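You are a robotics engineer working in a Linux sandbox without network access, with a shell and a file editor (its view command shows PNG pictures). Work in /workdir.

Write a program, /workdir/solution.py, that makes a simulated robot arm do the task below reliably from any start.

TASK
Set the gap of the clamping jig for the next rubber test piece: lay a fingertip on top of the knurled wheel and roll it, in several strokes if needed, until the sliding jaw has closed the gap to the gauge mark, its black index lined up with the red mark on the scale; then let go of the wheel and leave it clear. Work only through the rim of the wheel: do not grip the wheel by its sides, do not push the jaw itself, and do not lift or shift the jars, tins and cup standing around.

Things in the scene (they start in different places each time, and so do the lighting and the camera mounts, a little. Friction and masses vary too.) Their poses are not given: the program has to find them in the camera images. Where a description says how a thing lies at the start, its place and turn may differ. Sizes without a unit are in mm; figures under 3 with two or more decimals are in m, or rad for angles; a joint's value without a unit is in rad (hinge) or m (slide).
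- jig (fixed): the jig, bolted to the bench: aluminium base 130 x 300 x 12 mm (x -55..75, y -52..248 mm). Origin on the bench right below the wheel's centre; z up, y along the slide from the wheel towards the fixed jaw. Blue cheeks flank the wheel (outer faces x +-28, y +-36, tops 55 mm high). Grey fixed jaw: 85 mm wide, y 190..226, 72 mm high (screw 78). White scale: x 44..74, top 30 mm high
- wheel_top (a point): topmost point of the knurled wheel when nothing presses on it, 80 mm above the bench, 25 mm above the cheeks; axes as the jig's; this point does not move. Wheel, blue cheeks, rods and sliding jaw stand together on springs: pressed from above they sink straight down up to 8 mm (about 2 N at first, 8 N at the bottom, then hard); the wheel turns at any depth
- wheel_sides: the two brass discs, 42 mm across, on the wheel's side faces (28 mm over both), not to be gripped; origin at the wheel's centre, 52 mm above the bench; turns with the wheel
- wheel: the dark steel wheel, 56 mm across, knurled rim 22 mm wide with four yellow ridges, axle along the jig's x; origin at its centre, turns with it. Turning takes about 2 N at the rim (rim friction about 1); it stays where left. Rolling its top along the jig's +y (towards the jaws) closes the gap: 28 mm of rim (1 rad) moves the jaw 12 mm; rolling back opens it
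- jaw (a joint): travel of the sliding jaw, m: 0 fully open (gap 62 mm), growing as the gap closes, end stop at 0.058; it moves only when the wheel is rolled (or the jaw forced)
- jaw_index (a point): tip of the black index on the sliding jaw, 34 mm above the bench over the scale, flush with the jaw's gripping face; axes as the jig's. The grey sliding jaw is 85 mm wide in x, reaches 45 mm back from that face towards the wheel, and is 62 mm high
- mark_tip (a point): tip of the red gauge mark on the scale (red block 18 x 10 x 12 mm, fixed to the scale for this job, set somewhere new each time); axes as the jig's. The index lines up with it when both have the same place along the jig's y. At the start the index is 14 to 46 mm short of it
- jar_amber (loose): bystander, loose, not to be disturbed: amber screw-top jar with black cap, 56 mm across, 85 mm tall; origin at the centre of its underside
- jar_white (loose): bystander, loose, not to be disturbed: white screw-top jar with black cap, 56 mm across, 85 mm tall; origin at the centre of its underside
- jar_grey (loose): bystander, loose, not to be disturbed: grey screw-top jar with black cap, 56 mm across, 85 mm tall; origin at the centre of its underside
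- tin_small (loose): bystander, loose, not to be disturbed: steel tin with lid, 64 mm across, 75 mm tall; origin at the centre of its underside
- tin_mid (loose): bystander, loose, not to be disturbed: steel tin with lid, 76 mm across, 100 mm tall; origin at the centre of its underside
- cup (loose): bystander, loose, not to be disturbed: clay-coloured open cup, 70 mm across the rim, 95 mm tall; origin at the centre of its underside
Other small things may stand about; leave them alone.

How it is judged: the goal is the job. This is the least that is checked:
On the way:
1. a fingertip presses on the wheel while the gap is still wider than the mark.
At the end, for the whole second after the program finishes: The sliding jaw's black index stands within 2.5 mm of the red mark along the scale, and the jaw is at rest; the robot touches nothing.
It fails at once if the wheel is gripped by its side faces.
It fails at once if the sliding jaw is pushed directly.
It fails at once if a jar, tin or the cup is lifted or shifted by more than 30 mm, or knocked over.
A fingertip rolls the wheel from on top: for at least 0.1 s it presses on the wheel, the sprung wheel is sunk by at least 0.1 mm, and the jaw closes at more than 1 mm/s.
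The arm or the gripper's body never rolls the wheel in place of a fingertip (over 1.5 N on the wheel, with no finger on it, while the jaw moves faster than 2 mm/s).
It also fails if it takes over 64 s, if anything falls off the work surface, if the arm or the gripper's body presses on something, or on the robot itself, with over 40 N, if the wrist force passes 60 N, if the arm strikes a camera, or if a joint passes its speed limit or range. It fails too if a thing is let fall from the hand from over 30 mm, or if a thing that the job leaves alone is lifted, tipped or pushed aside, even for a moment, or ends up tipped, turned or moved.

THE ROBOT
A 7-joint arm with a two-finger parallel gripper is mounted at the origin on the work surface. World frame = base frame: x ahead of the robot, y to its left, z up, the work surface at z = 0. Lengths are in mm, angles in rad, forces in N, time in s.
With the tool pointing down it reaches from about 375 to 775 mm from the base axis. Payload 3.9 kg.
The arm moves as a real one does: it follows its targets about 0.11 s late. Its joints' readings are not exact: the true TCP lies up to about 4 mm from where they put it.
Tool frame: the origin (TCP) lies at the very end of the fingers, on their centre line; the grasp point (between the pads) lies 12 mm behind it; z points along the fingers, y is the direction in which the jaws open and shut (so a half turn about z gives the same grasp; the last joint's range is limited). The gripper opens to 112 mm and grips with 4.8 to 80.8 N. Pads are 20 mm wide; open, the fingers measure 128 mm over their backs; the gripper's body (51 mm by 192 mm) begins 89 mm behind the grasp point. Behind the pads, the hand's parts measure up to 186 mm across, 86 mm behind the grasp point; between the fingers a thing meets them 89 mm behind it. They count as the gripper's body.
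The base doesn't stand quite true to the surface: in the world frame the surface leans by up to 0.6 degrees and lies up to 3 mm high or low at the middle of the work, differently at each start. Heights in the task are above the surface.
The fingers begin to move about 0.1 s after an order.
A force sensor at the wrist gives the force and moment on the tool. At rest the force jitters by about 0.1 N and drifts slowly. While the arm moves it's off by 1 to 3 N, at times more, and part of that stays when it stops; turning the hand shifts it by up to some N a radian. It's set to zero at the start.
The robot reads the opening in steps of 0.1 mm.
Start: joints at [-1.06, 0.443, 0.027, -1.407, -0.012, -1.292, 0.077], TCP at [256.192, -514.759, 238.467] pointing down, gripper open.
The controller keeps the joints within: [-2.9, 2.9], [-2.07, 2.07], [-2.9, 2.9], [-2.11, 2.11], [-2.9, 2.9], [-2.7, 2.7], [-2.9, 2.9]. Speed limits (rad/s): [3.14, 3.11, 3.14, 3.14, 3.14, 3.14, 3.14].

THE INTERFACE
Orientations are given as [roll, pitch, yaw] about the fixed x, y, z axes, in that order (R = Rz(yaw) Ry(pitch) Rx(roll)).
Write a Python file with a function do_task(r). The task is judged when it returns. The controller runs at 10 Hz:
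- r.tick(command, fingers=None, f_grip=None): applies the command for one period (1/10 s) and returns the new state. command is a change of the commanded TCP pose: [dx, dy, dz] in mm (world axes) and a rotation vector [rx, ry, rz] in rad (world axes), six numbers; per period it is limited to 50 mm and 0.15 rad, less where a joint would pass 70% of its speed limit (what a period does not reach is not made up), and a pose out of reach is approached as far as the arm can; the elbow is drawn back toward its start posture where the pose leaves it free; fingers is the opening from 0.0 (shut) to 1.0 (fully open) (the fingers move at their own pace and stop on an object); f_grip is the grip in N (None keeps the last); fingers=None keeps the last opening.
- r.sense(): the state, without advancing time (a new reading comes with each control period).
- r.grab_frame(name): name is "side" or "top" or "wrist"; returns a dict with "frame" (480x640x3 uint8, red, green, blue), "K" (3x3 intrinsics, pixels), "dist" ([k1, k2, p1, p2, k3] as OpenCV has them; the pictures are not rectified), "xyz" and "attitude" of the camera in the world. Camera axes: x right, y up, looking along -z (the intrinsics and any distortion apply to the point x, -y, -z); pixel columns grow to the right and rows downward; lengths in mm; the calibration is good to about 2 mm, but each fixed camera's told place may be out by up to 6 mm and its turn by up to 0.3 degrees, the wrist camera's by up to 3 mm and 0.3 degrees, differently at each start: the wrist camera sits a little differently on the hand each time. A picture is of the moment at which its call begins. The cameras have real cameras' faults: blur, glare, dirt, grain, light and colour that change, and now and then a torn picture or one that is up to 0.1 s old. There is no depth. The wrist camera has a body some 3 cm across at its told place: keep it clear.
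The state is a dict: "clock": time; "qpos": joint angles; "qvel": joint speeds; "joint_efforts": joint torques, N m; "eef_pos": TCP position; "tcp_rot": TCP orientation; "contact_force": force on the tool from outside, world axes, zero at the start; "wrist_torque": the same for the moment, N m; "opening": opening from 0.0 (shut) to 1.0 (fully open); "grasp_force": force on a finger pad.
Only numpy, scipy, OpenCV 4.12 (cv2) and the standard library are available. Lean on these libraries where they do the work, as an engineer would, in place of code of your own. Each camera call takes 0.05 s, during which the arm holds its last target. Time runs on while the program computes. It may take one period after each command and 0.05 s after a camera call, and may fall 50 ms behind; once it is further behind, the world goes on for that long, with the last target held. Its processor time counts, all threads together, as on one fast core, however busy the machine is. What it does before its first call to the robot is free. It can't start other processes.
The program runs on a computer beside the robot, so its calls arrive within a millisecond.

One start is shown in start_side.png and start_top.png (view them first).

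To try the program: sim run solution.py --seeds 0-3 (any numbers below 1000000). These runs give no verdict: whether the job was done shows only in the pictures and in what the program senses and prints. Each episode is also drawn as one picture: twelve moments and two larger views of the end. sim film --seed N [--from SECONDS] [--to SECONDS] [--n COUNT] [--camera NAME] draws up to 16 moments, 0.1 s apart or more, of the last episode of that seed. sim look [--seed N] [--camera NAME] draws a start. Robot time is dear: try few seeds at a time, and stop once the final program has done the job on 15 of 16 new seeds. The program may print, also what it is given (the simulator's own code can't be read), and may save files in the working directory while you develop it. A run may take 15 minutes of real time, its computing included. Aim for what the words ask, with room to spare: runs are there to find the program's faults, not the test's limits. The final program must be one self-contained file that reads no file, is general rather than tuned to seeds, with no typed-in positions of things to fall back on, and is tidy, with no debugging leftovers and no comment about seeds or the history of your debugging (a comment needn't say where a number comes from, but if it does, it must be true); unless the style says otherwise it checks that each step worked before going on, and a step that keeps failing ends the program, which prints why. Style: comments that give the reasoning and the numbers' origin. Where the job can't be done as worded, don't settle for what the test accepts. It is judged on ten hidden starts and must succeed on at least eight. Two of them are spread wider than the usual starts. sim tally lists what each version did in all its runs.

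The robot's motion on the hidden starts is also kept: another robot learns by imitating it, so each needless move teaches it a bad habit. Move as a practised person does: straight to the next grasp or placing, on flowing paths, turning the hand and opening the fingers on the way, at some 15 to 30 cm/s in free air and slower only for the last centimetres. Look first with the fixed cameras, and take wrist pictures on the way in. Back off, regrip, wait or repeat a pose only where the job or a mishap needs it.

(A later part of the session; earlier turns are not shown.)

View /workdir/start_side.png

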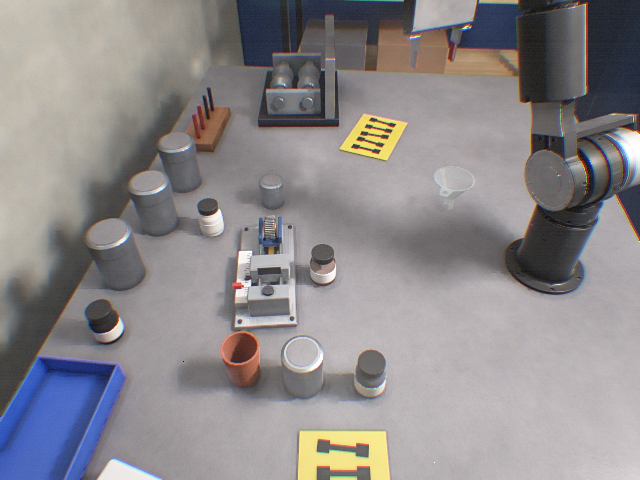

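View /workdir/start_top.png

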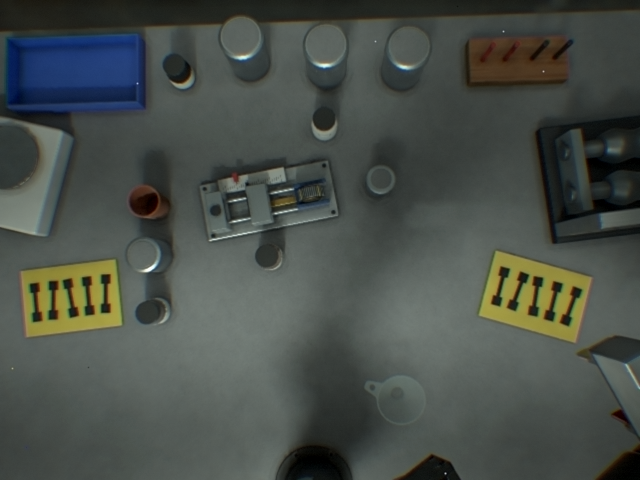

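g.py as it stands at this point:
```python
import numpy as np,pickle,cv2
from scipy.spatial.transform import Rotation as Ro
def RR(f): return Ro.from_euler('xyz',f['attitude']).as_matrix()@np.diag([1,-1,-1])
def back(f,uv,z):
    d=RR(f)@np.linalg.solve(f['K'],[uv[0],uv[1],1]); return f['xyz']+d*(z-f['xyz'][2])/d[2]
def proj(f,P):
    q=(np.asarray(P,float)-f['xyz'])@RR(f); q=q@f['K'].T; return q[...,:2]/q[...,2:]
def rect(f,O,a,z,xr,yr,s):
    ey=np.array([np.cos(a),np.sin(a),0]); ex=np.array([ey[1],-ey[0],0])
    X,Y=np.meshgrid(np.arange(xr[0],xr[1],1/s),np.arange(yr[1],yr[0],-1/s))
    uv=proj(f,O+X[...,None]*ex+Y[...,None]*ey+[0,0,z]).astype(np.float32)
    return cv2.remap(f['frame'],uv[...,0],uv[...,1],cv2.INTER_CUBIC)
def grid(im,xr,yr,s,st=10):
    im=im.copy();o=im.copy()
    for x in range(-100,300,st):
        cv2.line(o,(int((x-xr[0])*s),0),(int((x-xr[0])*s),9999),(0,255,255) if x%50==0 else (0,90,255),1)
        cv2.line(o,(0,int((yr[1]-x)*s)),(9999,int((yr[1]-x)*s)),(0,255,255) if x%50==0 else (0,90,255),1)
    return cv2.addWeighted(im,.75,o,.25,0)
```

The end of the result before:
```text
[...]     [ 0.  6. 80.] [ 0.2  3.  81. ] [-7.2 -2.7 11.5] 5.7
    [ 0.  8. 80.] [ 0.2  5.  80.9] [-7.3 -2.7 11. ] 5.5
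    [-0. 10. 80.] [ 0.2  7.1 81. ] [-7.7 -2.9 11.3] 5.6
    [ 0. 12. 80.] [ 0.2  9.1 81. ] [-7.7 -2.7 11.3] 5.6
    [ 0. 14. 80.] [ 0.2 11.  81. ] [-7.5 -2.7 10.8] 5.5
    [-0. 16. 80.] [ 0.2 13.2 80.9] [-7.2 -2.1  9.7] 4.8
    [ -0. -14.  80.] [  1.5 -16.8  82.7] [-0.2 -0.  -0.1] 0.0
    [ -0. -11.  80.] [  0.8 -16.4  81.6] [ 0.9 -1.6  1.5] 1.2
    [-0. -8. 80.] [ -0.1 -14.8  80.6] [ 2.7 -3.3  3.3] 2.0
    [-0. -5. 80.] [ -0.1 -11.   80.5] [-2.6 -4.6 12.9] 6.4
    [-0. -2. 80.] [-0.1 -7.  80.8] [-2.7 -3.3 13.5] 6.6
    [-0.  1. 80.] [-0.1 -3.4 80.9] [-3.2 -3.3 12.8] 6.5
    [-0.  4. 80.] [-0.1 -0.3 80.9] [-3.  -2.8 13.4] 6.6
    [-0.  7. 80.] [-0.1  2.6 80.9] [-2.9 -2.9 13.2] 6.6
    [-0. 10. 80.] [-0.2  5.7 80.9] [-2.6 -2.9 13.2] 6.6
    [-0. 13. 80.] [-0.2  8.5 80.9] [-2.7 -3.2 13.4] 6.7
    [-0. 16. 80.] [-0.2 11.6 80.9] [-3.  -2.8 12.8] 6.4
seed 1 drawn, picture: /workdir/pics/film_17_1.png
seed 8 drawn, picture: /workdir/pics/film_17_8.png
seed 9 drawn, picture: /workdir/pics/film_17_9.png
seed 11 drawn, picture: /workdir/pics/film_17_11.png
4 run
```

```bash
cd /workdir; python3 -c "
from g import *
import glob
rows=[];W=[]
for p in sorted(glob.glob('e/*')):
  O,J,L,Fr,ft=pickle.load(open(p,'rb'));a=np.arctan2(J[1,1],J[0,1]);xr=(20,85);yr=(70,200)
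  rows.append(np.hstack([cv2.normalize(rect(f,O,a,35,xr,yr,3.6),None,0,255,cv2.NORM_MINMAX) for t,s,f in Fr]));W.append(Fr[0][2]['frame']);print(p,[t for t,s,f in Fr])
cv2.imwrite('m.png',np.vstack(rows)[...,::-1]);cv2.imwrite('m2.png',np.vstack([np.hstack(W[:2]),np.hstack(W[2:])])[...,::-1])
"
```

View /workdir/m.png

View /workdir/m2.png

```text
e/542_-79.pkl ['hover', 'low', 'press', 'end', 'start', 'end', 'up']
e/567_-73.pkl ['hover', 'low', 'press', 'end', 'start', 'end', 'up']
e/619_-117.pkl ['hover', 'low', 'press', 'end', 'start', 'end', 'up']
e/645_-262.pkl ['hover', 'low', 'press', 'end', 'start', 'end', 'up']
```

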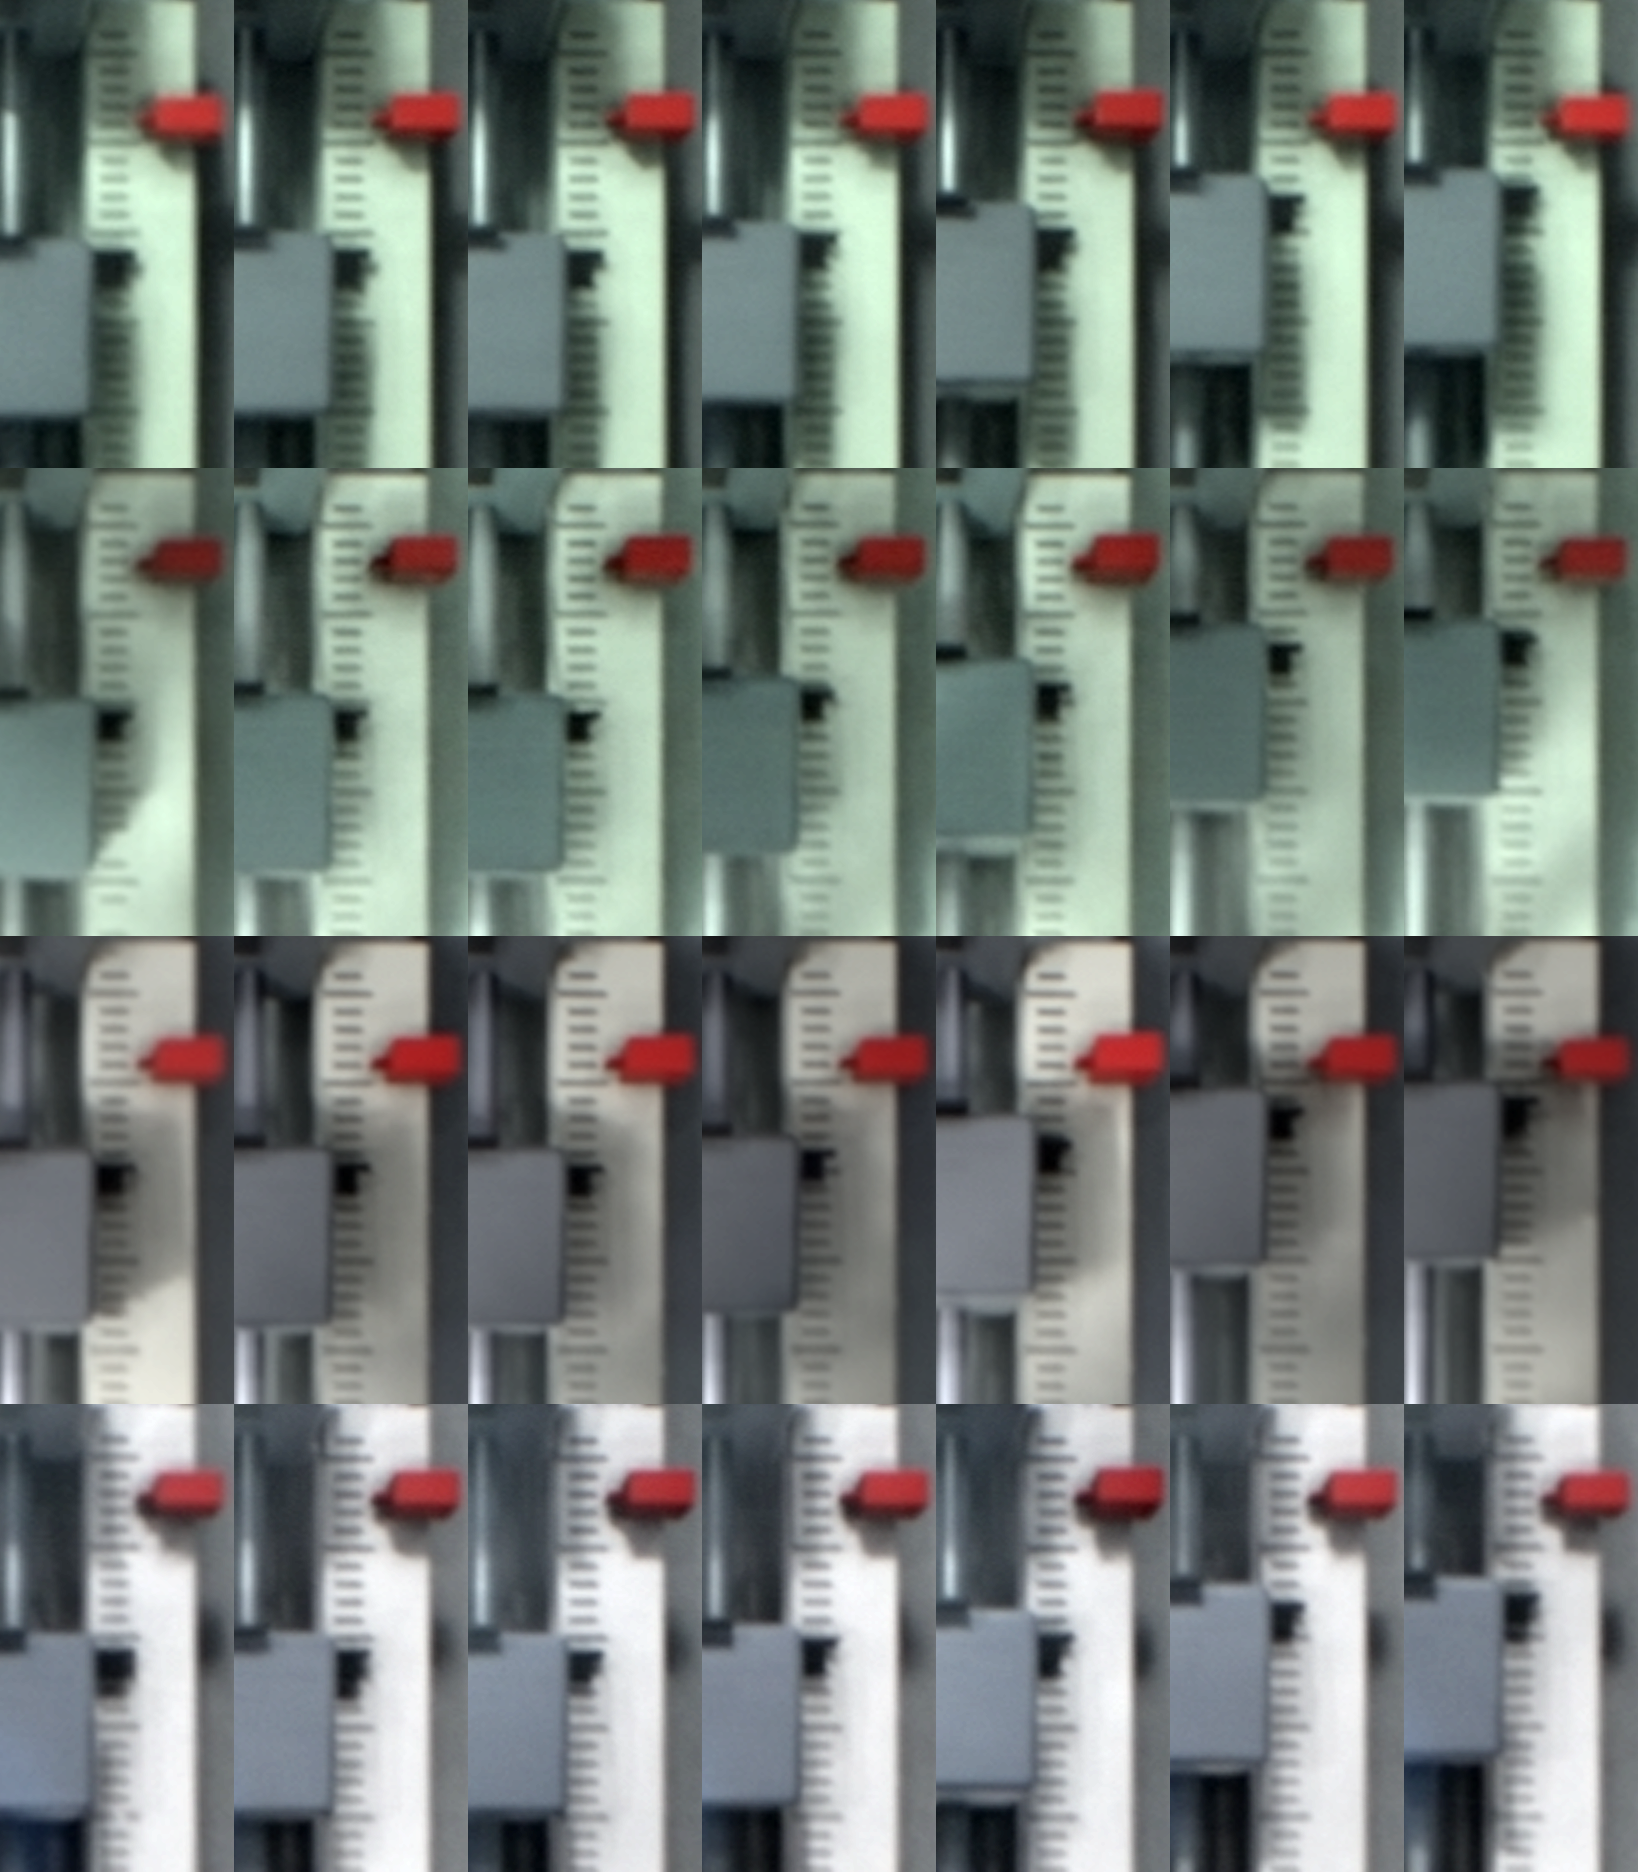

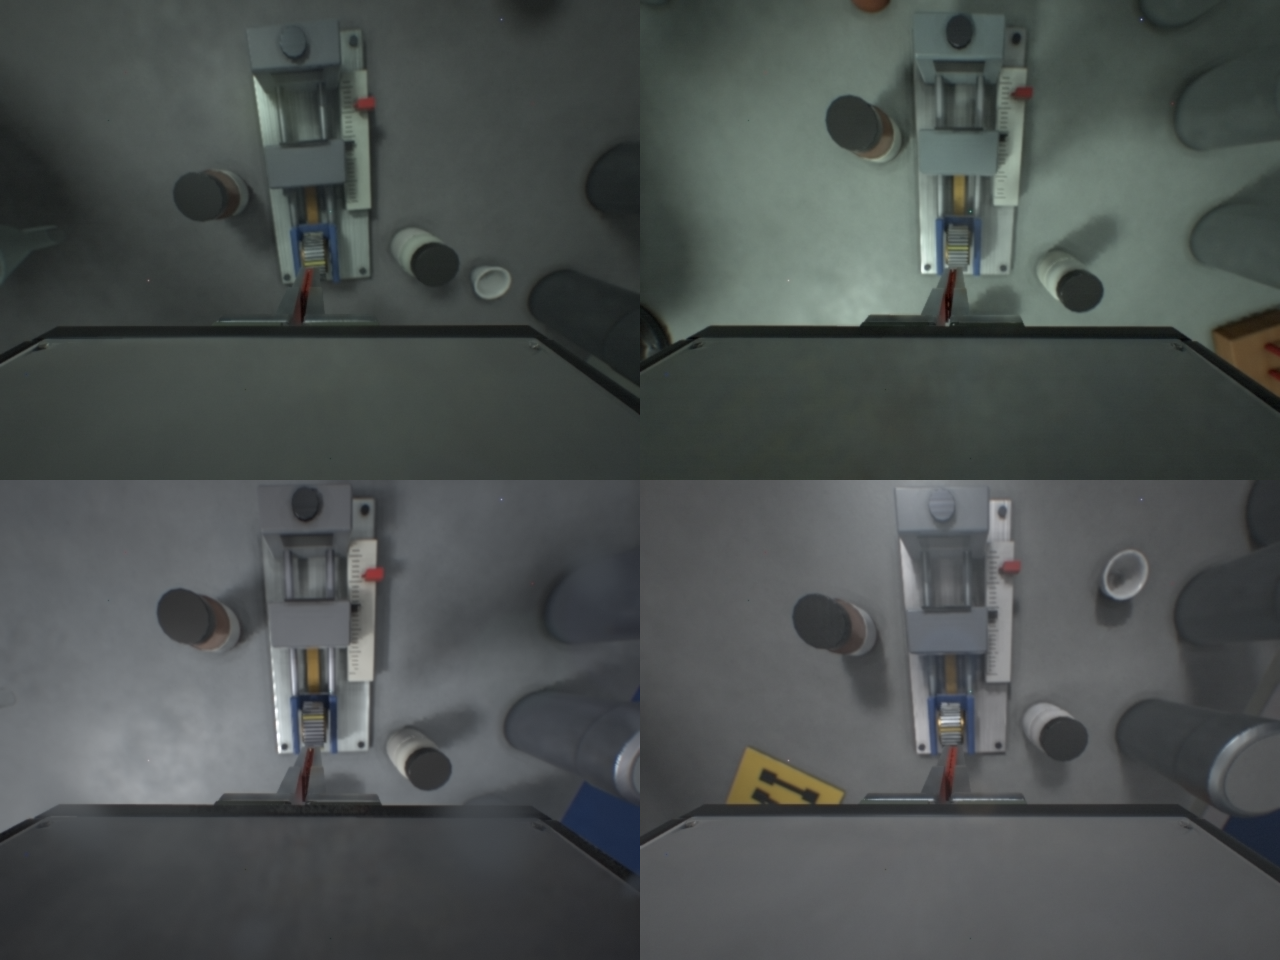

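```bash
cd /workdir; cat > gap.py <<'E'
from g import *
import glob
from scipy.ndimage import gaussian_filter1d as gf
def patch(f,O,J,xs,ys,z):
    X,Y=np.meshgrid(xs,ys);uv=proj(f,O+np.stack([X,Y,np.full_like(X,z)],-1)@J.T).astype(np.float32)
    return cv2.remap(f['frame'].astype(np.float32),uv,None,cv2.INTER_CUBIC)
A=[];B=[];C=[]
for p in sorted(glob.glob('e/*')):
  O,J,L,Fr,ft=pickle.load(open(p,'rb'));O=O+[0,0,2];print(p)
  for t,s,f in Fr:
    sink=2 if t in('press','end','start') else 0
    ys=np.arange(110,200,.25)
    g=patch(f,O,J,np.arange(48,52.1,.5),ys,36-sink).mean((1,2))
    sm=np.convolve(g,np.ones(24)/24,'same');sm[:12]=sm[-12:]=999;k=sm.argmin();lo=sm[k];hi=np.percentile(g[k+16:k+56],85)
    e=[]
    for q in (.25,.5):
        j=k+np.argmax(g[k:]>lo+q*(hi-lo));e.append(ys[j]-.125)
    y2=np.arange(e[0]-50,e[0]-40,.1);h=patch(f,O,J,np.arange(-6,6.1,.5),y2,62-sink);h=h[...,2].mean(1)
    rear=y2[np.abs(gf(h,5,order=1))[10:-10].argmax()+10]
    c=patch(f,O,J,np.arange(65,73.1,.5),ys,36).mean(1);M=[]
    for red in (c[:,0]-c[:,1],(c[:,0]-c[:,1])/(c[:,0]+c[:,1])):
        red=red-np.median(red);w=ys[red>.5*red.max()];M+=[(w[0]+w[-1])/2,w[-1]-w[0]]
    c=patch(f,O,J,np.arange(58,60.1,.5),ys,32).mean(1);red=(c[:,0]-c[:,1])/(c[:,0]+c[:,1]);red=red-np.median(red);w=ys[red>.5*red.max()]
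    print(t.ljust(6),np.round((s['eef_pos']-O)@J,1),'idx',np.round(np.array(e)-rear-45,1),round(rear+45,1),'mark',np.round(M,1),(w[0]+w[-1])/2)
    n=lambda x:(x-x.min())/np.ptp(x)
    A.append(n(patch(f,O,J,np.arange(25,85,.1),e[0]+np.arange(25,-55,-.1),36-sink)))
    B.append(n(patch(f,O,J,np.arange(25,85,.1),M[2]+np.arange(40,-40,-.1),36)))
    if t=='hover': C.append(n(patch(f,O,J,np.arange(-40,40,.1),np.arange(40,-40,-.1),55)))
im=[grid(np.ascontiguousarray((np.mean(x,0)*255).clip(0,255).astype(np.uint8)),xr,yr,10,5) for x,xr,yr in((A,(25,85),(-55,25)),(B,(25,85),(-40,40)),(C,(-40,40),(-40,40)))]
cv2.imwrite('m.png',np.hstack(im)[...,::-1])
E
python3 gap.py
```

View /workdir/m.png

```text
e/542_-79.pkl
hover  [  3.4   7.1 133.8] idx [-0.3  0.7] 129.9 mark [167.   10.5 166.5  10.5] 167.375
low    [-1.9  0.8 83.3] idx [-0.9  0.1] 130.8 mark [167.5  10.5 167.   11. ] 167.5
press  [-0.1 -0.4 78.5] idx [-0.9 -0.1] 130.8 mark [167.5  10.5 167.   11. ] 167.75
end    [ 1.   9.7 78. ] idx [0.4 1.2] 134.5 mark [167.2  10.5 166.9  10.8] 167.5
start  [ -1.  -15.4  79.2] idx [-0.9 -0.1] 136.8 mark [168.   10.5 167.2  11.5] 167.875
end    [-0.8  8.1 78. ] idx [-1.3 -0.3] 146.4 mark [167.6  10.2 167.1  10.8] 167.75
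up     [1.00e-01 1.59e+01 1.02e+02] idx [-0.9  0.9] 148.5 mark [167.1  10.2 166.8  10.5] 167.625
e/567_-73.pkl
hover  [ -1.7  -2.8 135.8] idx [1.6 3.1] 130.3 mark [174.1  10.2 174.    9.5] 173.375
low    [-1.4 -0.8 83.6] idx [2.3 4.1] 129.8 mark [174.6  10.2 174.5  10. ] 173.5
press  [ 0.1 -0.3 78.9] idx [1.5 2.3] 130.1 mark [174.2  11.  174.2  10.5] 173.75
end    [ 0.2 13.2 78.9] idx [1.8 3.6] 136.6 mark [174.5  10.5 174.4   9.8] 173.5
start  [  1.8 -15.3  83. ] idx [4. 5.] 135.6 mark [174.5  11.  174.2  11. ] 174.125
end    [-0.2 11.6 78.9] idx [2.4 3.2] 148.2 mark [174.5  10.5 174.5  10. ] 174.25
up     [1.000e-01 1.580e+01 1.025e+02] idx [3.2 4. ] 150.4 mark [174.2  10.5 174.2   9.5] 173.75
e/619_-117.pkl
hover  [  3.4  -6.6 132.8] idx [2.6 3.9] 133.0 mark [165.   11.  164.8  11. ] 165.0
low    [-2.1  0.7 83.1] idx [2.4 3.7] 133.5 mark [165.1  11.2 164.8  11.5] 165.0
press  [ 0.1 -0.4 77.3] idx [2.2 3. ] 133.7 mark [165.1  11.2 164.9  11.8] 165.0
end    [ 0.7 10.1 76.7] idx [1.3 2.1] 138.8 mark [165.2  10.5 165.   11. ] 165.0
start  [ -0.5 -15.4  78.3] idx [0.8 2.1] 143.1 mark [165.2  12.  164.8  12.5] 165.125
end    [-0.6  7.7 76.7] idx [3.4 5.7] 148.5 mark [165.5  10.5 165.2  11. ] 164.875
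up     [  0.3  16.4 100.4] idx [2.6 3.4] 151.8 mark [165.4  10.2 165.   10.5] 164.875
e/645_-262.pkl
hover  [  7.   -5.1 134.5] idx [-1.6 -0.6] 132.5 mark [175.2   9.5 174.6  10.2] 173.875
low    [-1.6  1.  83.2] idx [-1.4 -0.4] 132.0 mark [175.2  10.  174.5  11. ] 174.25
press  [ 0.  -0.5 78.3] idx [-1.2 -0.4] 132.1 mark [175.5   9.5 174.9  10.2] 174.25
end    [ 0.1  6.8 77.9] idx [-0.3  0.7] 134.7 mark [175.4   9.8 174.6  10.2] 174.375
start  [ -0.1 -14.4  78.7] idx [-1.3 -0.5] 136.7 mark [175.8  10.  174.9  11.2] 175.0
end    [-0.9  5.4 77.9] idx [2.8 3.8] 141.3 mark [175.2  10.  174.6  10.8] 174.25
up     [ -0.7  15.1 100.8] idx [-1.   0.3] 147.4 mark [175.1   9.8 174.5  10. ] 173.875
```

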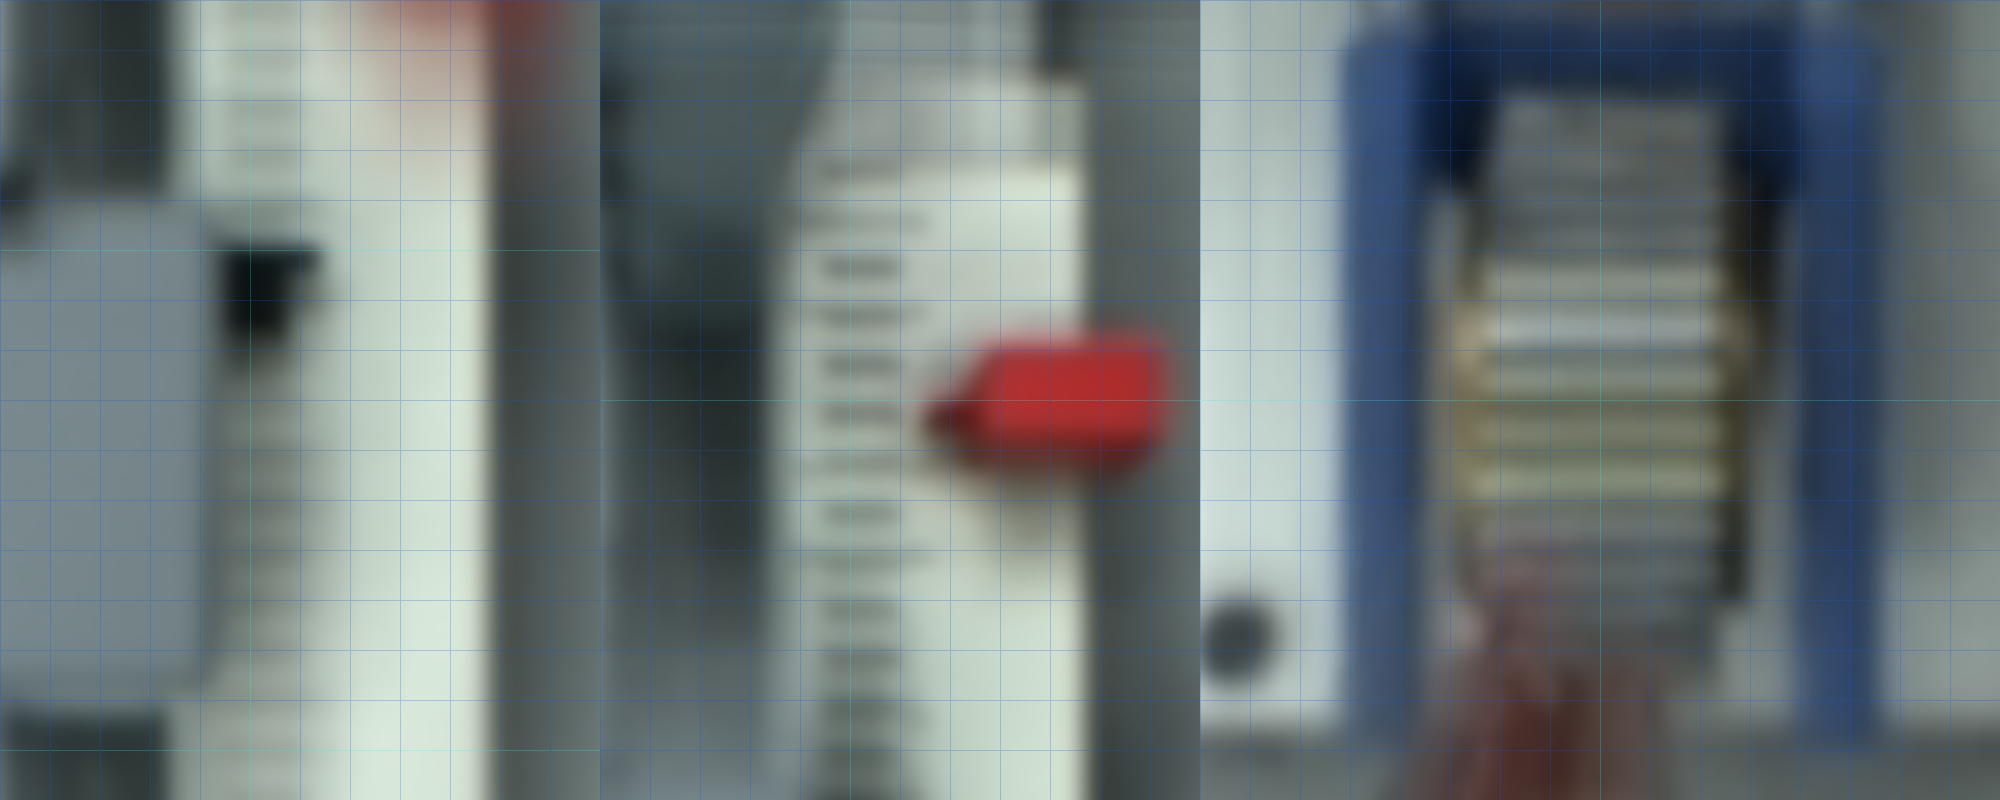

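```bash
cd /workdir; cat > solution.py <<'E'
"""Close the jig's gap to the red mark by rolling the wheel with the shut fingertips.

1. The top camera finds the jig by its four corner bolts.
2. The hand swings in with the wrist camera on the jaw's side of the fingers, so that it
   sees wheel, index and mark at once. Pictures on the way in refine the jig's place.
3. The fingertips roll the wheel in equal strokes. The wrist force keeps the pressure
   light, and the wrist camera reads what is left to go.
4. The hand rises, and checks index against mark as it leaves.

Lengths are in mm, forces in N. Points are in the jig's frame unless called world.
"""
import cv2
import numpy as np
from scipy.optimize import least_squares
from scipy.spatial.transform import Rotation

DT = 0.1                    # control period, s

# From the task's description.
WHEEL_TOP = 80.0
WHEEL_RADIUS = 28.0
RIM_PER_JAW = 28.0 / 12.0
TOLERANCE = 2.5

# Measured in camera pictures. The black bolts stand 108 x 276 apart, centred on the base.
BOLTS = np.array([[-44.0, -40, 12], [64, -40, 12], [64, 236, 12], [-44, 236, 12]])
BOLT_RADIUS = 4.6
MARK_X, MARK_Z = 70.0, 39.0     # where the middle of the mark's red appears to be
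INDEX_X, INDEX_Z = 50.0, 36.0   # middle of the index's visible part; its top face
# Points with their colour: +1 blue (cheeks), -1 yellow (lead screw), 0 grey (base, scale).
COLOURS = np.array([(x, y, 55, 1) for x in (-24, 24) for y in range(-30, 31, 10)]
                   + [(0, y, 34, -1) for y in range(44, 80, 5)]
                   + [(x, y, z, 0) for x, z in ((-45, 12), (60, 25))
                      for y in range(-20, 121, 20)], float)

# Measured by pressing on the wheel. It meets a hard stop after 2 mm, not the 8 described;
# beyond that only the arm gives. Hence the strokes are force-controlled.
SPRING_TRAVEL = 2.0
SPRING_FORCES = (2.2, 3.8)      # at the top and at the end of that travel
ARM_STIFFNESS = 7.5             # N/mm, vertically
TIP_HALF_LENGTH = 8.5           # flat of the fingertips along the stroke

TOUCH_FORCE = 1.3               # well over the sensor's jitter, under the spring's preload
PRESS_FORCE = 5.0               # at friction 1, over twice the 2 N that turn the wheel
ABORT_FORCE = 35.0              # leaves room to the wrist's limit of 60
LONGEST_STROKE = 38.0           # keeps the contact within 22 degrees of the wheel's top
CLEARANCE = 6.0                 # over the wheel: more than the wrist camera's height error
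GOOD_ENOUGH = 1.3               # half the tolerance; the rest is left for reading errors
MAX_STROKES = 9                 # three do the widest gap; the others are for slips
TIME_LIMIT = 55.0               # leaves time to withdraw before the task's 64 s


class Failure(Exception):
    """A step that cannot be made to work; the text says why."""


# ------------------------------------------------------------------------- geometry

class Pose:
    """The jig's frame in the world."""

    def __init__(self, origin, yaw):
        self.origin, self.yaw = np.asarray(origin, float), yaw
        self.axes = Rotation.from_euler("z", yaw).as_matrix()

    def to_world(self, points):
        return self.origin + np.asarray(points, float) @ self.axes.T

    def from_world(self, points):
        return (points - self.origin) @ self.axes


class Picture:
    """One camera frame, undistorted, with its projection."""

    def __init__(self, shot):
        self.K, self.place = np.asarray(shot["K"], float), np.asarray(shot["xyz"], float)
        frame = shot["frame"]
        if np.any(shot["dist"]):
            frame = cv2.undistort(frame, self.K, np.asarray(shot["dist"], float))
        self.rgb = frame.astype(np.float32)
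        # The told axes have y up and look along -z; OpenCV's are flipped in both.
        self.axes = Rotation.from_euler("xyz", shot["attitude"]).as_matrix() * [1, -1, -1]

    def project(self, world):
        rays = (world - self.place) @ self.axes @ self.K.T
        return rays[..., :2] / rays[..., 2:]

    def onto_plane(self, pixels, z):
        rays = np.c_[pixels, np.ones(len(pixels))] @ np.linalg.inv(self.K).T @ self.axes.T
        return self.place + rays * (z - self.place[2]) / rays[:, 2:]

    def sample(self, image, world):
        """Values of an image of this frame's size at a grid or a list of world points."""
        pixels = self.project(world).astype(np.float32)
        values = cv2.remap(image, pixels.reshape(len(pixels), -1, 2), None, cv2.INTER_LINEAR,
                           borderMode=cv2.BORDER_REPLICATE)
        return values.reshape(pixels.shape[:-1] + image.shape[2:])

    def plan_view(self, jig, xs, ys, z):
        """The jig's plane at height z as if seen from above: rows are ys, columns xs."""
        x, y = np.meshgrid(xs, ys)
        return self.sample(self.rgb, jig.to_world(np.dstack([x, y, np.full(x.shape, z)])))


# --------------------------------------------------------------------------- vision
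# The light ranges from near black to washed out, so nothing here uses a fixed grey
# level or colour: only correlations, and levels taken from the picture itself.

def dark_spots(grey, radius):
    """Correlation of each pixel's surroundings with a dark disc of this radius (pixels)."""
    n = int(round(1.9 * radius))
    disc = np.clip((np.hypot(*np.mgrid[-n:n + 1, -n:n + 1]) - radius) / 2 + 0.5, 0, 1)
    return np.pad(cv2.matchTemplate(grey, disc.astype(np.float32), cv2.TM_CCOEFF_NORMED), n)


def find_jig(picture):
    """The jig's pose from a top picture, or None.

    Any two dark spots a long side apart may be bolts. The pose they imply must put a
    third bolt on a spot, and blue and yellow in their places, which also tells the ends apart.
    """
    grey = cv2.GaussianBlur(picture.rgb.mean(2), (0, 0), 0.6)
    blueness = picture.rgb[..., 2] - picture.rgb[..., :2].mean(2)
    spots = dark_spots(grey, BOLT_RADIUS * picture.K[0, 0] / picture.place[2])
    rows, cols = np.nonzero((spots == cv2.dilate(spots, np.ones((5, 5)))) & (spots > 0.5))
    strongest = np.argsort(-spots[rows, cols])[:300]
    points = picture.onto_plane(np.c_[cols, rows][strongest], BOLTS[0, 2])
    spots = cv2.dilate(spots, np.ones((3, 3)))      # forgives a pixel in the implied places
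    apart = np.linalg.norm(points[:, None] - points, axis=2)

    best, best_score = None, 0.0
    for i, j in zip(*np.nonzero(abs(apart - (BOLTS[2, 1] - BOLTS[1, 1])) < 6)):
        along = points[j] - points[i]
        turn = Pose(np.zeros(3), np.arctan2(-along[0], along[1]))
        for side in (BOLTS[[0, 3]], BOLTS[[1, 2]]):
            jig = Pose(points[[i, j]].mean(0) - turn.to_world(side.mean(0)), turn.yaw)
            bolts = picture.sample(spots, jig.to_world(BOLTS))
            if np.sort(bolts)[1] < 0.45:
                continue
            seen = picture.sample(blueness, jig.to_world(COLOURS[:, :3]))
            colour = np.corrcoef(seen, COLOURS[:, 3])[0, 1] if seen.std() > 0 else 0.0
            if colour > 0.7 and colour + bolts.mean() > best_score:     # the jig gives over 0.9
                best, best_score = jig, colour + bolts.mean()
    return best


def refine_jig(picture, jig):
    """The jig's pose from the bolts in a wrist picture, or None.

    The told wrist camera carries the same joint errors as the told TCP, so they cancel
    in this pose. The fourth bolt is hidden behind the fixed jaw.
    """
    step = 0.5
    offsets = np.arange(-32, 32.1, step)    # top camera's error (about 15) plus a bolt's surround
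    maps = [dark_spots(picture.plan_view(jig, x + offsets, y + offsets, z).mean(2),
                       BOLT_RADIUS / step) for x, y, z in BOLTS[:3]]
    # First the shift that suits all bolts, to within 5 mm as the height is not yet known.
    slack = int(5 / step)
    window = np.ones((2 * slack + 1,) * 2)
    votes = sum(np.maximum(cv2.dilate(m, window), 0) ** 2 for m in maps)
    shift = np.argwhere(votes == votes.max()).mean(0).round().astype(int)
    near = np.zeros(votes.shape, np.uint8)
    near[tuple(shift)] = 1
    near = cv2.dilate(near, window, iterations=2)

    model, pixels = [], []
    for bolt, spots in zip(BOLTS, maps):
        _, score, _, (col, row) = cv2.minMaxLoc(spots, near)
        pixel = picture.project(jig.to_world(bolt + [offsets[col], offsets[row], 0]))
        if score > 0.55 and np.all((pixel > 8) & (pixel < np.array(picture.rgb.shape[1::-1]) - 8)):
            model.append(bolt)
            pixels.append(pixel)
    if len(model) < 2:
        return None

    def misfit(p):
        # The top camera's yaw is good to about 0.01 rad, which counts as one pixel here.
        seen = picture.project(Pose(p[:3], p[3]).to_world(model)) - pixels
        return np.append(seen.ravel(), (p[3] - jig.yaw) / 0.01)

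    fit = least_squares(misfit, [*jig.origin, jig.yaw])
    if abs(fit.fun).max() > 1.5 or abs(fit.x[2]) > 20:
        return None
    return Pose(fit.x[:3], fit.x[3])


def read_gap(picture, jig, sunk):
    """How far the index is short of the mark in a wrist picture, or None.

    Both come from the one picture, so errors of the camera's place all but cancel.
    sunk is how far the jaw, and the index with it, is pressed down.
    """
    step = 0.25
    ys = np.arange(105, 205, step)          # the jaw's face travels from 128 to 186
    xs = np.arange(MARK_X - 16, MARK_X + 16, step)

    view = picture.plan_view(jig, xs, ys, MARK_Z)
    red = view[..., 0] - view[..., 1:].mean(2)
    red = cv2.GaussianBlur(red - np.median(red), (0, 0), 0.75 / step)
    _, peak, _, (col, row) = cv2.minMaxLoc(cv2.blur(red, (int(14 / step), int(8 / step))))
    _, labels = cv2.connectedComponents((red > 0.5 * peak).astype(np.uint8))
    rows, cols = np.nonzero(labels == labels[row, col])
    if not 110 < len(rows) * step ** 2 < 330:       # the block's top is 18 x 10
        return None
    mark_x, mark_y = xs[cols].mean(), ys[rows].mean()

    # The index is the darkest 6 mm of the scale's inner strip; ticks are only 1 mm thick.
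    # Only 7 mm of it show beside the jaw, so the strip is placed by the mark just found.
    strip = INDEX_X + mark_x - MARK_X + np.arange(-1.5, 2.1, 0.5)
    grey = picture.plan_view(jig, strip, ys, INDEX_Z - sunk).mean((1, 2))
    span = int(6 / step)
    means = np.convolve(grey, np.ones(span) / span, "valid")
    middle = np.argmin(means[ys[:len(means)] < min(mark_y + 10, 185)]) + span // 2
    black = means[middle - span // 2]
    ahead = grey[middle:middle + int(14 / step)]
    white = np.percentile(ahead[int(5 / step):], 85)
    if white < 1.15 * black + 3:
        return None
    # Its front edge is taken low on the flank, where a tick just ahead disturbs it least.
    # Compared with the jaw's own edges, that point lies 0.3 mm ahead of the gripping face.
    edge = np.argmax(ahead > black + 0.25 * (white - black))
    if not 1.0 < edge * step < 8.0:
        return None
    return mark_y - (ys[middle + edge] - step / 2 - 0.3)


# --------------------------------------------------------------------------- motion

def drop(y):
    """How much lower than on the wheel's top the fingertips touch it when centred on y."""
    overhang = np.clip(abs(y) - TIP_HALF_LENGTH, 0, 0.7 * WHEEL_RADIUS)
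    return WHEEL_RADIUS - np.sqrt(WHEEL_RADIUS ** 2 - overhang ** 2)


def depth(force):
    """How far wheel and arm together give under this pressing force."""
    first, last = SPRING_FORCES
    return np.interp(force, [first, last], [0, SPRING_TRAVEL]) + max(force - last, 0) / ARM_STIFFNESS


def bezier(corners, u):
    """Points of the cubic curve with these four control points."""
    u = np.asarray(u, float)[..., None]
    a, b, c, d = np.asarray(corners, float)
    return (1 - u) ** 3 * a + 3 * u * (1 - u) * ((1 - u) * b + u * c) + u ** 3 * d


def paced(corners, cruise, first, last):
    """One point per period along a cubic curve: speeding up from first, easing off to last."""
    curve = bezier(corners, np.linspace(0, 1, 200))
    along = np.r_[0, np.cumsum(np.linalg.norm(np.diff(curve, axis=0), axis=1))]
    done, speed, stations = 0.0, first, []
    while done < along[-1]:
        # 500 mm/s^2 is gentle on the arm; braking with the distance left makes the end slow.
        speed = min(speed + 500 * DT, cruise, last + 3.0 * (along[-1] - done))
        done += speed * DT
        stations.append(done)
    stations = np.array(stations) * along[-1] / done
    return np.stack([np.interp(stations, along, c) for c in curve.T], axis=1)


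def plan_stroke(gap):
    """Signed length of the next of the fewest equal strokes, and whether it is the last."""
    rim = gap * RIM_PER_JAW
    count = max(int(np.ceil(abs(rim) / LONGEST_STROKE)), 1)
    return rim / count, count == 1


class Job:
    def __init__(self, robot):
        self.robot = robot
        self.state = robot.sense()
        self.target = np.array(self.state["eef_pos"], float)        # commanded TCP, world
        self.attitude = Rotation.from_euler("xyz", self.state["tcp_rot"])
        self.jig = None
        self.gap = None             # index short of mark, as last read or reckoned
        self.top = WHEEL_TOP        # TCP height at which the wheel's top is felt
        self.felt = False
        self.force_zero = 0.0

    # ---- the arm

    def command(self, world, attitude=None):
        attitude = self.attitude if attitude is None else attitude
        turn = (attitude * self.attitude.inv()).as_rotvec()
        self.state = self.robot.tick([*(world - self.target), *turn], fingers=0.0, f_grip=40.0)
        self.target, self.attitude = np.array(world), attitude

    def move(self, point):
        self.command(self.jig.to_world(point))

    @property
    def aim(self):
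        return self.jig.from_world(self.target)

    @property
    def tip(self):
        return self.jig.from_world(self.state["eef_pos"])

    @property
    def force(self):
        return self.state["contact_force"][2] - self.force_zero

    def wrist_picture(self):
        picture = Picture(self.robot.grab_frame("wrist"))
        self.state = self.robot.sense()
        return picture

    # ---- the steps

    def locate(self):
        for _ in range(5):          # a picture may be torn or dazzled
            self.jig = find_jig(Picture(self.robot.grab_frame("top")))
            if self.jig is not None:
                return
        raise Failure("the jig is not to be found in the top camera's pictures")

    def hand_turn(self):
        """The turn about the vertical that lays the tool's x (the camera's side) along the slide."""
        # With the tool down, the last joint moves by the base's turn less the hand's.
        base_turn = (np.arctan2(self.jig.origin[1], self.jig.origin[0])
                     - np.arctan2(self.target[1], self.target[0]))
        unturned = self.state["qpos"][6] + base_turn
        wanted = self.jig.yaw + np.pi / 2 - self.state["tcp_rot"][2]
        last_joint = (unturned - wanted + np.pi) % (2 * np.pi) - np.pi
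        return unturned - np.clip(last_joint, -2.75, 2.75)          # its range is 2.9

    def over_stroke_start(self):
        y = -(LONGEST_STROKE if self.gap is None else plan_stroke(self.gap)[0]) / 2
        return np.array([0, y, self.top - drop(y) + CLEARANCE])

    def look_on_the_way(self):
        """Update jig and gap from one wrist picture; tells whether both were seen."""
        picture = self.wrist_picture()
        jig = refine_jig(picture, self.jig)
        if jig is None:
            return False
        self.jig = jig
        gap = read_gap(picture, jig, 0.0)
        if gap is not None:
            self.gap = gap
        return gap is not None

    def approach(self):
        """One sweep to just over the wheel, turning the hand and shutting the fingers on the way."""
        start, yaw, turn = self.target, self.state["tcp_rot"][2], self.hand_turn()
        end = self.jig.to_world(self.over_stroke_start())
        # Coming in from above keeps the fingers high over the jars and tins (100 mm at most).
        corners = [start, start + (end - start) * [0.35, 0.35, 0], end + [0, 0, 130], end]
        # The hand turns at an even rate with soft ends, and is done before the last looks.
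        # If that is more than the 0.15 rad a period allows, the whole sweep is slowed.
        for cruise in range(280, 0, -10):
            path = paced(corners, cruise, 0.0, 25.0)
            ticks = np.arange(1, len(path) + 1)
            rate = np.clip(np.minimum(ticks, len(path) - 4 - ticks) / 4, 0, 1)
            if abs(turn) / rate.sum() < 0.14:
                break
        yaws = yaw + turn * np.cumsum(rate) / rate.sum()

        # A picture may be 0.1 s old, so the later, slower ones overrule the earlier.
        looks, seen, shift = [40.0, 18.0, 5.0], False, np.zeros(3)
        for point, yaw in zip(path, yaws):
            shift += 0.4 * (self.jig.to_world(self.over_stroke_start()) - end - shift)
            self.command(point + shift, Rotation.from_euler("xyz", [np.pi, 0, yaw]))
            if looks and np.linalg.norm(point - end) < looks[0]:
                looks.pop(0)
                seen = self.look_on_the_way() or seen
        for _ in range(8):
            if seen:
                return
            self.move(self.aim)
            seen = self.look_on_the_way()
        raise Failure("the wrist camera cannot make out the jig's bolts, index and mark")

    def touch_down(self, y):
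        """Lower the fingertips at y until the wheel is felt, and note its height."""
        self.force_zero = self.state["contact_force"][2]    # the sensor drifts as the arm moves
        while self.force < TOUCH_FORCE:
            x_now, y_now, z = self.aim
            above = z - (self.top - drop(y))
            if above < -10:
                raise Failure("the fingertips do not meet the wheel where it was seen")
            # The arm runs on for some 0.2 s: at 11 mm/s the spring's 2 mm take that up.
            sink = max(11 * DT, 0.5 * above if self.felt else 0.3 * above)
            self.move([0.4 * x_now, y + 0.4 * (y_now - y), z - sink])
        self.top = self.tip[2] + drop(self.tip[1]) + min(depth(self.force), SPRING_TRAVEL)
        self.felt = True

    def roll(self, length, last):
        """Roll the wheel by about this much rim; the last stroke ends on the mark."""
        way = np.sign(length)
        y = self.tip[1]
        end = y + (self.gap * RIM_PER_JAW if last else length)
        aim_y, trim, pace = self.aim[1], 0.0, 0.0
        looks = [14.0, 5.0] if last and abs(length) > 6 else []     # at this much rim left
        for _ in range(60):
            left = way * (min(end, 24, key=float) - y) if way > 0 else way * (max(end, -24) - y)
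            if left < way * pace * (1.0 if last else 2.0) + 0.3:
                return
            speed = min(40.0, 6.0 + 2.5 * left) if last else 40.0
            aim_y += way * speed * DT
            aim_y = np.clip(aim_y, y - 12, y + 12)
            excess = depth(self.force) - depth(PRESS_FORCE)
            trim += 0.4 * max(excess, -1.0)
            self.move([0, aim_y, self.top - drop(y + 2 * pace) - depth(PRESS_FORCE) + trim])
            if self.force > ABORT_FORCE:
                raise Failure("the wheel pushes back with %.0f N" % self.force)
            pace = self.tip[1] - y
            self.gap -= pace / RIM_PER_JAW
            y += pace
            if looks and way * (end - y) < looks[0]:
                looks.pop(0)
                gap = read_gap(self.wrist_picture(), self.jig, min(depth(self.force), SPRING_TRAVEL))
                y_then, y = y, self.tip[1]
                if gap is not None:
                    end = y_then + gap * RIM_PER_JAW
                    self.gap = (end - y) / RIM_PER_JAW
        raise Failure("the wheel does not turn")

    def lift(self):
        """Let go: first of all the aim comes back to the fingertips, so that they do not drag."""
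        x, y, z = self.tip
        self.move([0, y, self.aim[2] + 3.0])
        self.move([0, y, self.top + CLEARANCE - 1])

    def measure(self, agreeing):
        """Read the gap until this many readings agree within 1 mm."""
        readings = []
        for _ in range(8):
            gap = read_gap(self.wrist_picture(), self.jig, 0.0)
            if gap is not None:
                readings.append(gap)
                close = [g for g in readings if abs(g - gap) < 1.0]
                if len(close) >= agreeing:
                    self.gap = float(np.mean(close))
                    return
        raise Failure("index and mark cannot be read in the wrist camera's pictures")

    def swing_back(self):
        start, end = self.aim, self.over_stroke_start()
        high = self.top + CLEARANCE + 2
        for point in paced([start, [*start[:2], high], [*end[:2], high], end], 150.0, 50.0, 40.0):
            self.move(point)

    def withdraw(self):
        start = self.aim
        for point in paced([start + [0, 0, h] for h in (0, 15, 30, 45)], 150.0, 30.0, 20.0):
            self.move(point)

    def set_gap(self):
        for _ in range(MAX_STROKES):
            if self.state["clock"] > TIME_LIMIT:
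                break
            length, last = plan_stroke(self.gap)
            self.touch_down(-length / 2)
            self.roll(length, last)
            self.lift()
            if last:
                self.move(self.aim + [0, 0, 4])
            self.measure(2 if last else 1)
            if abs(self.gap) < GOOD_ENOUGH:
                return
            self.swing_back()
        raise Failure("out of strokes or time with the index %.1f mm short of the mark" % self.gap)


def do_task(r):
    job = Job(r)
    try:
        job.locate()
        job.approach()
        job.set_gap()
        print("Done: the index reads %+.1f mm from the mark." % -job.gap)
    except Failure as why:
        print("Stopped:", why)
    if job.jig is not None:
        job.withdraw()
E
cat > wrap.txt <<'E'

import pickle, time as _t
_do=do_task
class _W:
    def __init__(s,r): s.r=r;s.L=[];s.F=[];s.job=None
    def sense(s): return s.r.sense()
    def tick(s,c,**k):
        import sys
        st=s.r.tick(c,**k);f=sys._getframe(1);j=f.f_locals['self'];s.job=j;g=f.f_back
        if g.f_code.co_name=='move': g=g.f_back
        s.L.append((g.f_code.co_name,j.target+np.array(c[:3]),st,j.force_zero,j.gap,j.top));return st
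    def grab_frame(s,n):
        st=s.r.sense();f=s.r.grab_frame(n);s.F.append((n,len(s.L),st,f));return f
def do_task(r):
    w=_W(r);_do(w);j=w.job;n=len(w.L);print('T',round(r.sense()['clock'],1));T=[]
    if CHECK:
        j.robot=r;a=j.aim;b=np.array([42,88,105.])
        for p in paced([a,a+[0,0,1],b+[0,0,20],b],200,50,50): j.move(p)
        for k in range(3): j.move(b)
        T=[r.grab_frame('wrist') for k in range(4)]
    pickle.dump((j.jig.origin,j.jig.yaw,w.L,w.F,T),open('runs/%s_%d_%d.pkl'%(TAG,*j.jig.origin[:2]),'wb'))
E
cat > dev.sh <<'E'
mkdir -p runs; (cat solution.py; echo "TAG='$1';CHECK=${3:-1}"; cat wrap.txt) > dev.py; sim run dev.py --seeds $2 | grep -v drawn
E
cat > show.py <<'E'
import sys,pickle,glob,numpy as np
from solution import *
np.set_printoptions(suppress=True,precision=1,floatmode='fixed',linewidth=200)
for p in sorted(glob.glob('runs/'+sys.argv[1]+'*')):
    O,a,L,F,T=pickle.load(open(p,'rb'));J=Pose(O,a);print(p,O,round(a,2))
    k0=[l[0] for l in L].index('touch_down')-8
    for k,(n,c,s,z,g,top) in enumerate(L):
        if k>=k0 and n!='withdraw': print('%5.2f'%s['clock'],n[:6].ljust(6),J.from_world(c),J.from_world(s['eef_pos']),'Fz %.1f'%(s['contact_force'][2]-z),(s['contact_force']@J.axes)[:2],'gap %.1f top %.1f'%(g or 0,top),*['PIC %s'%np.round(read_gap(Picture(f[3]),J,2.*(n=='roll')) or np.nan,1) for f in F if f[1]==k+1])
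E
cat > off.py <<'E'
import pickle,glob,time
from solution import *
for p in sorted(glob.glob('d/*')):
    f=pickle.load(open(p,'rb'))[1]['top'];t=time.process_time();j=find_jig(Picture(f));print(j.origin.round(1),round(j.yaw,3),round(time.process_time()-t,2))
for p in sorted(glob.glob('e/*')):
    O,J,L,Fr,ft=pickle.load(open(p,'rb'));j=find_jig(Picture(ft));print(p)
    for tag,s,f in Fr:
        t=time.process_time();P=Picture(f);k=refine_jig(P,j);t1=time.process_time()-t
        if tag=='hover':h=k
        print(tag,k and ((k.origin-O).round(1),round(k.yaw-j.yaw,3)),read_gap(P,h,2.*(tag in('press','end','start'))),round(t1,3),round(time.process_time()-t,3))
E
python3 off.py
```

```text
[543.1 -79.1   0. ] 0.401 0.09
[ 548.7 -194.6    0. ] 0.08 0.07
[ 499.2 -102.     0. ] -0.191 0.08
[ 568.7 -151.5    0. ] -0.376 0.07
[ 547.3 -198.3    0. ] -0.367 0.06
[616.7 -74.3   0. ] -0.111 0.06
[441.  -33.3   0. ] -0.245 0.07
[ 621.3 -116.8    0. ] 0.267 0.06
[ 647.7 -262.1    0. ] 0.254 0.08
[ 499.5 -190.     0. ] -0.316 0.07
[566.9 -73.1   0. ] -0.422 0.07
[547.5  -2.8   0. ] -0.296 0.07
e/542_-79.pkl
hover (array([0. , 0.1, 3.8]), np.float64(-0.003)) 36.627685821361666 0.006 0.011
low (array([-0.3,  0.8,  5.5]), np.float64(0.001)) 36.60426019601644 0.004 0.008
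press (array([0.1, 0.4, 4.3]), np.float64(0.004)) 36.63777268416061 0.004 0.008
end None 31.668931273644404 0.003 0.007
start (array([0.3, 0.5, 3.1]), np.float64(0.001)) 30.697382280049567 0.004 0.008
end None 21.410495696525345 0.003 0.006
up (array([0.2, 0.8, 2.8]), np.float64(-0.004)) 19.008439287984743 0.004 0.008
e/567_-73.pkl
hover (array([ 0.1, -0.2,  2.3]), np.float64(-0.005)) 41.088630653266335 0.005 0.009
low (array([-0. ,  0.2,  2. ]), np.float64(-0.004)) 41.29460289946425 0.004 0.008
press (array([-0. ,  0.2,  2.1]), np.float64(-0.004)) 41.24465137067938 0.004 0.008
end (array([-0.2,  0.1,  2.4]), np.float64(-0.006)) 35.12061243144424 0.004 0.008
start (array([0.5, 0.8, 3.3]), np.float64(-0.004)) 33.5393000286287 0.004 0.008
end (array([-0.2,  0.1,  2.4]), np.float64(-0.006)) 23.045265151515167 0.004 0.008
up (array([-0.2,  0. ,  1.9]), np.float64(-0.006)) 19.83857925257732 0.004 0.008
e/619_-117.pkl
hover (array([ 0.5, -0.3,  2.3]), np.float64(-0.011)) 28.527091199535306 0.005 0.009
low (array([-0.5, -0.1,  3.4]), np.float64(-0.004)) 28.19947108603668 0.004 0.008
press (array([-0.5, -0.1,  3.4]), np.float64(-0.004)) 28.402021040974546 0.004 0.008
end (array([ 0.2, -0.1,  3. ]), np.float64(-0.013)) 24.49582359813084 0.004 0.008
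start (array([-0.2, -0.1,  2.2]), np.float64(-0.004)) 20.375948944132602 0.004 0.008
end (array([-0.5, -0.1,  3.4]), np.float64(-0.004)) 12.71336930455638 0.004 0.008
up (array([ 0. , -0. ,  2.7]), np.float64(-0.013)) 10.53661290322583 0.004 0.008
e/645_-262.pkl
hover (array([0.1, 0. , 3.3]), np.float64(-0.008)) 43.35752889191028 0.005 0.008
low (array([-0.5,  0.3,  4.8]), np.float64(-0.001)) 43.35652972611891 0.004 0.008
press (array([-0.1, -0.2,  3.6]), np.float64(-0.001)) 43.361144156753 0.004 0.007
end (array([-0.5,  0.3,  4.8]), np.float64(-0.001)) 39.56709001022844 0.004 0.008
start (array([-0.1, -0.1,  3.6]), np.float64(-0.001)) 38.49342367808447 0.004 0.007
end (array([-0.5,  0.3,  4.8]), np.float64(-0.001)) 29.729013377926435 0.004 0.007
up (array([ 0.3, -0.1,  3.7]), np.float64(-0.009)) 27.59687500000001 0.004 0.007
```

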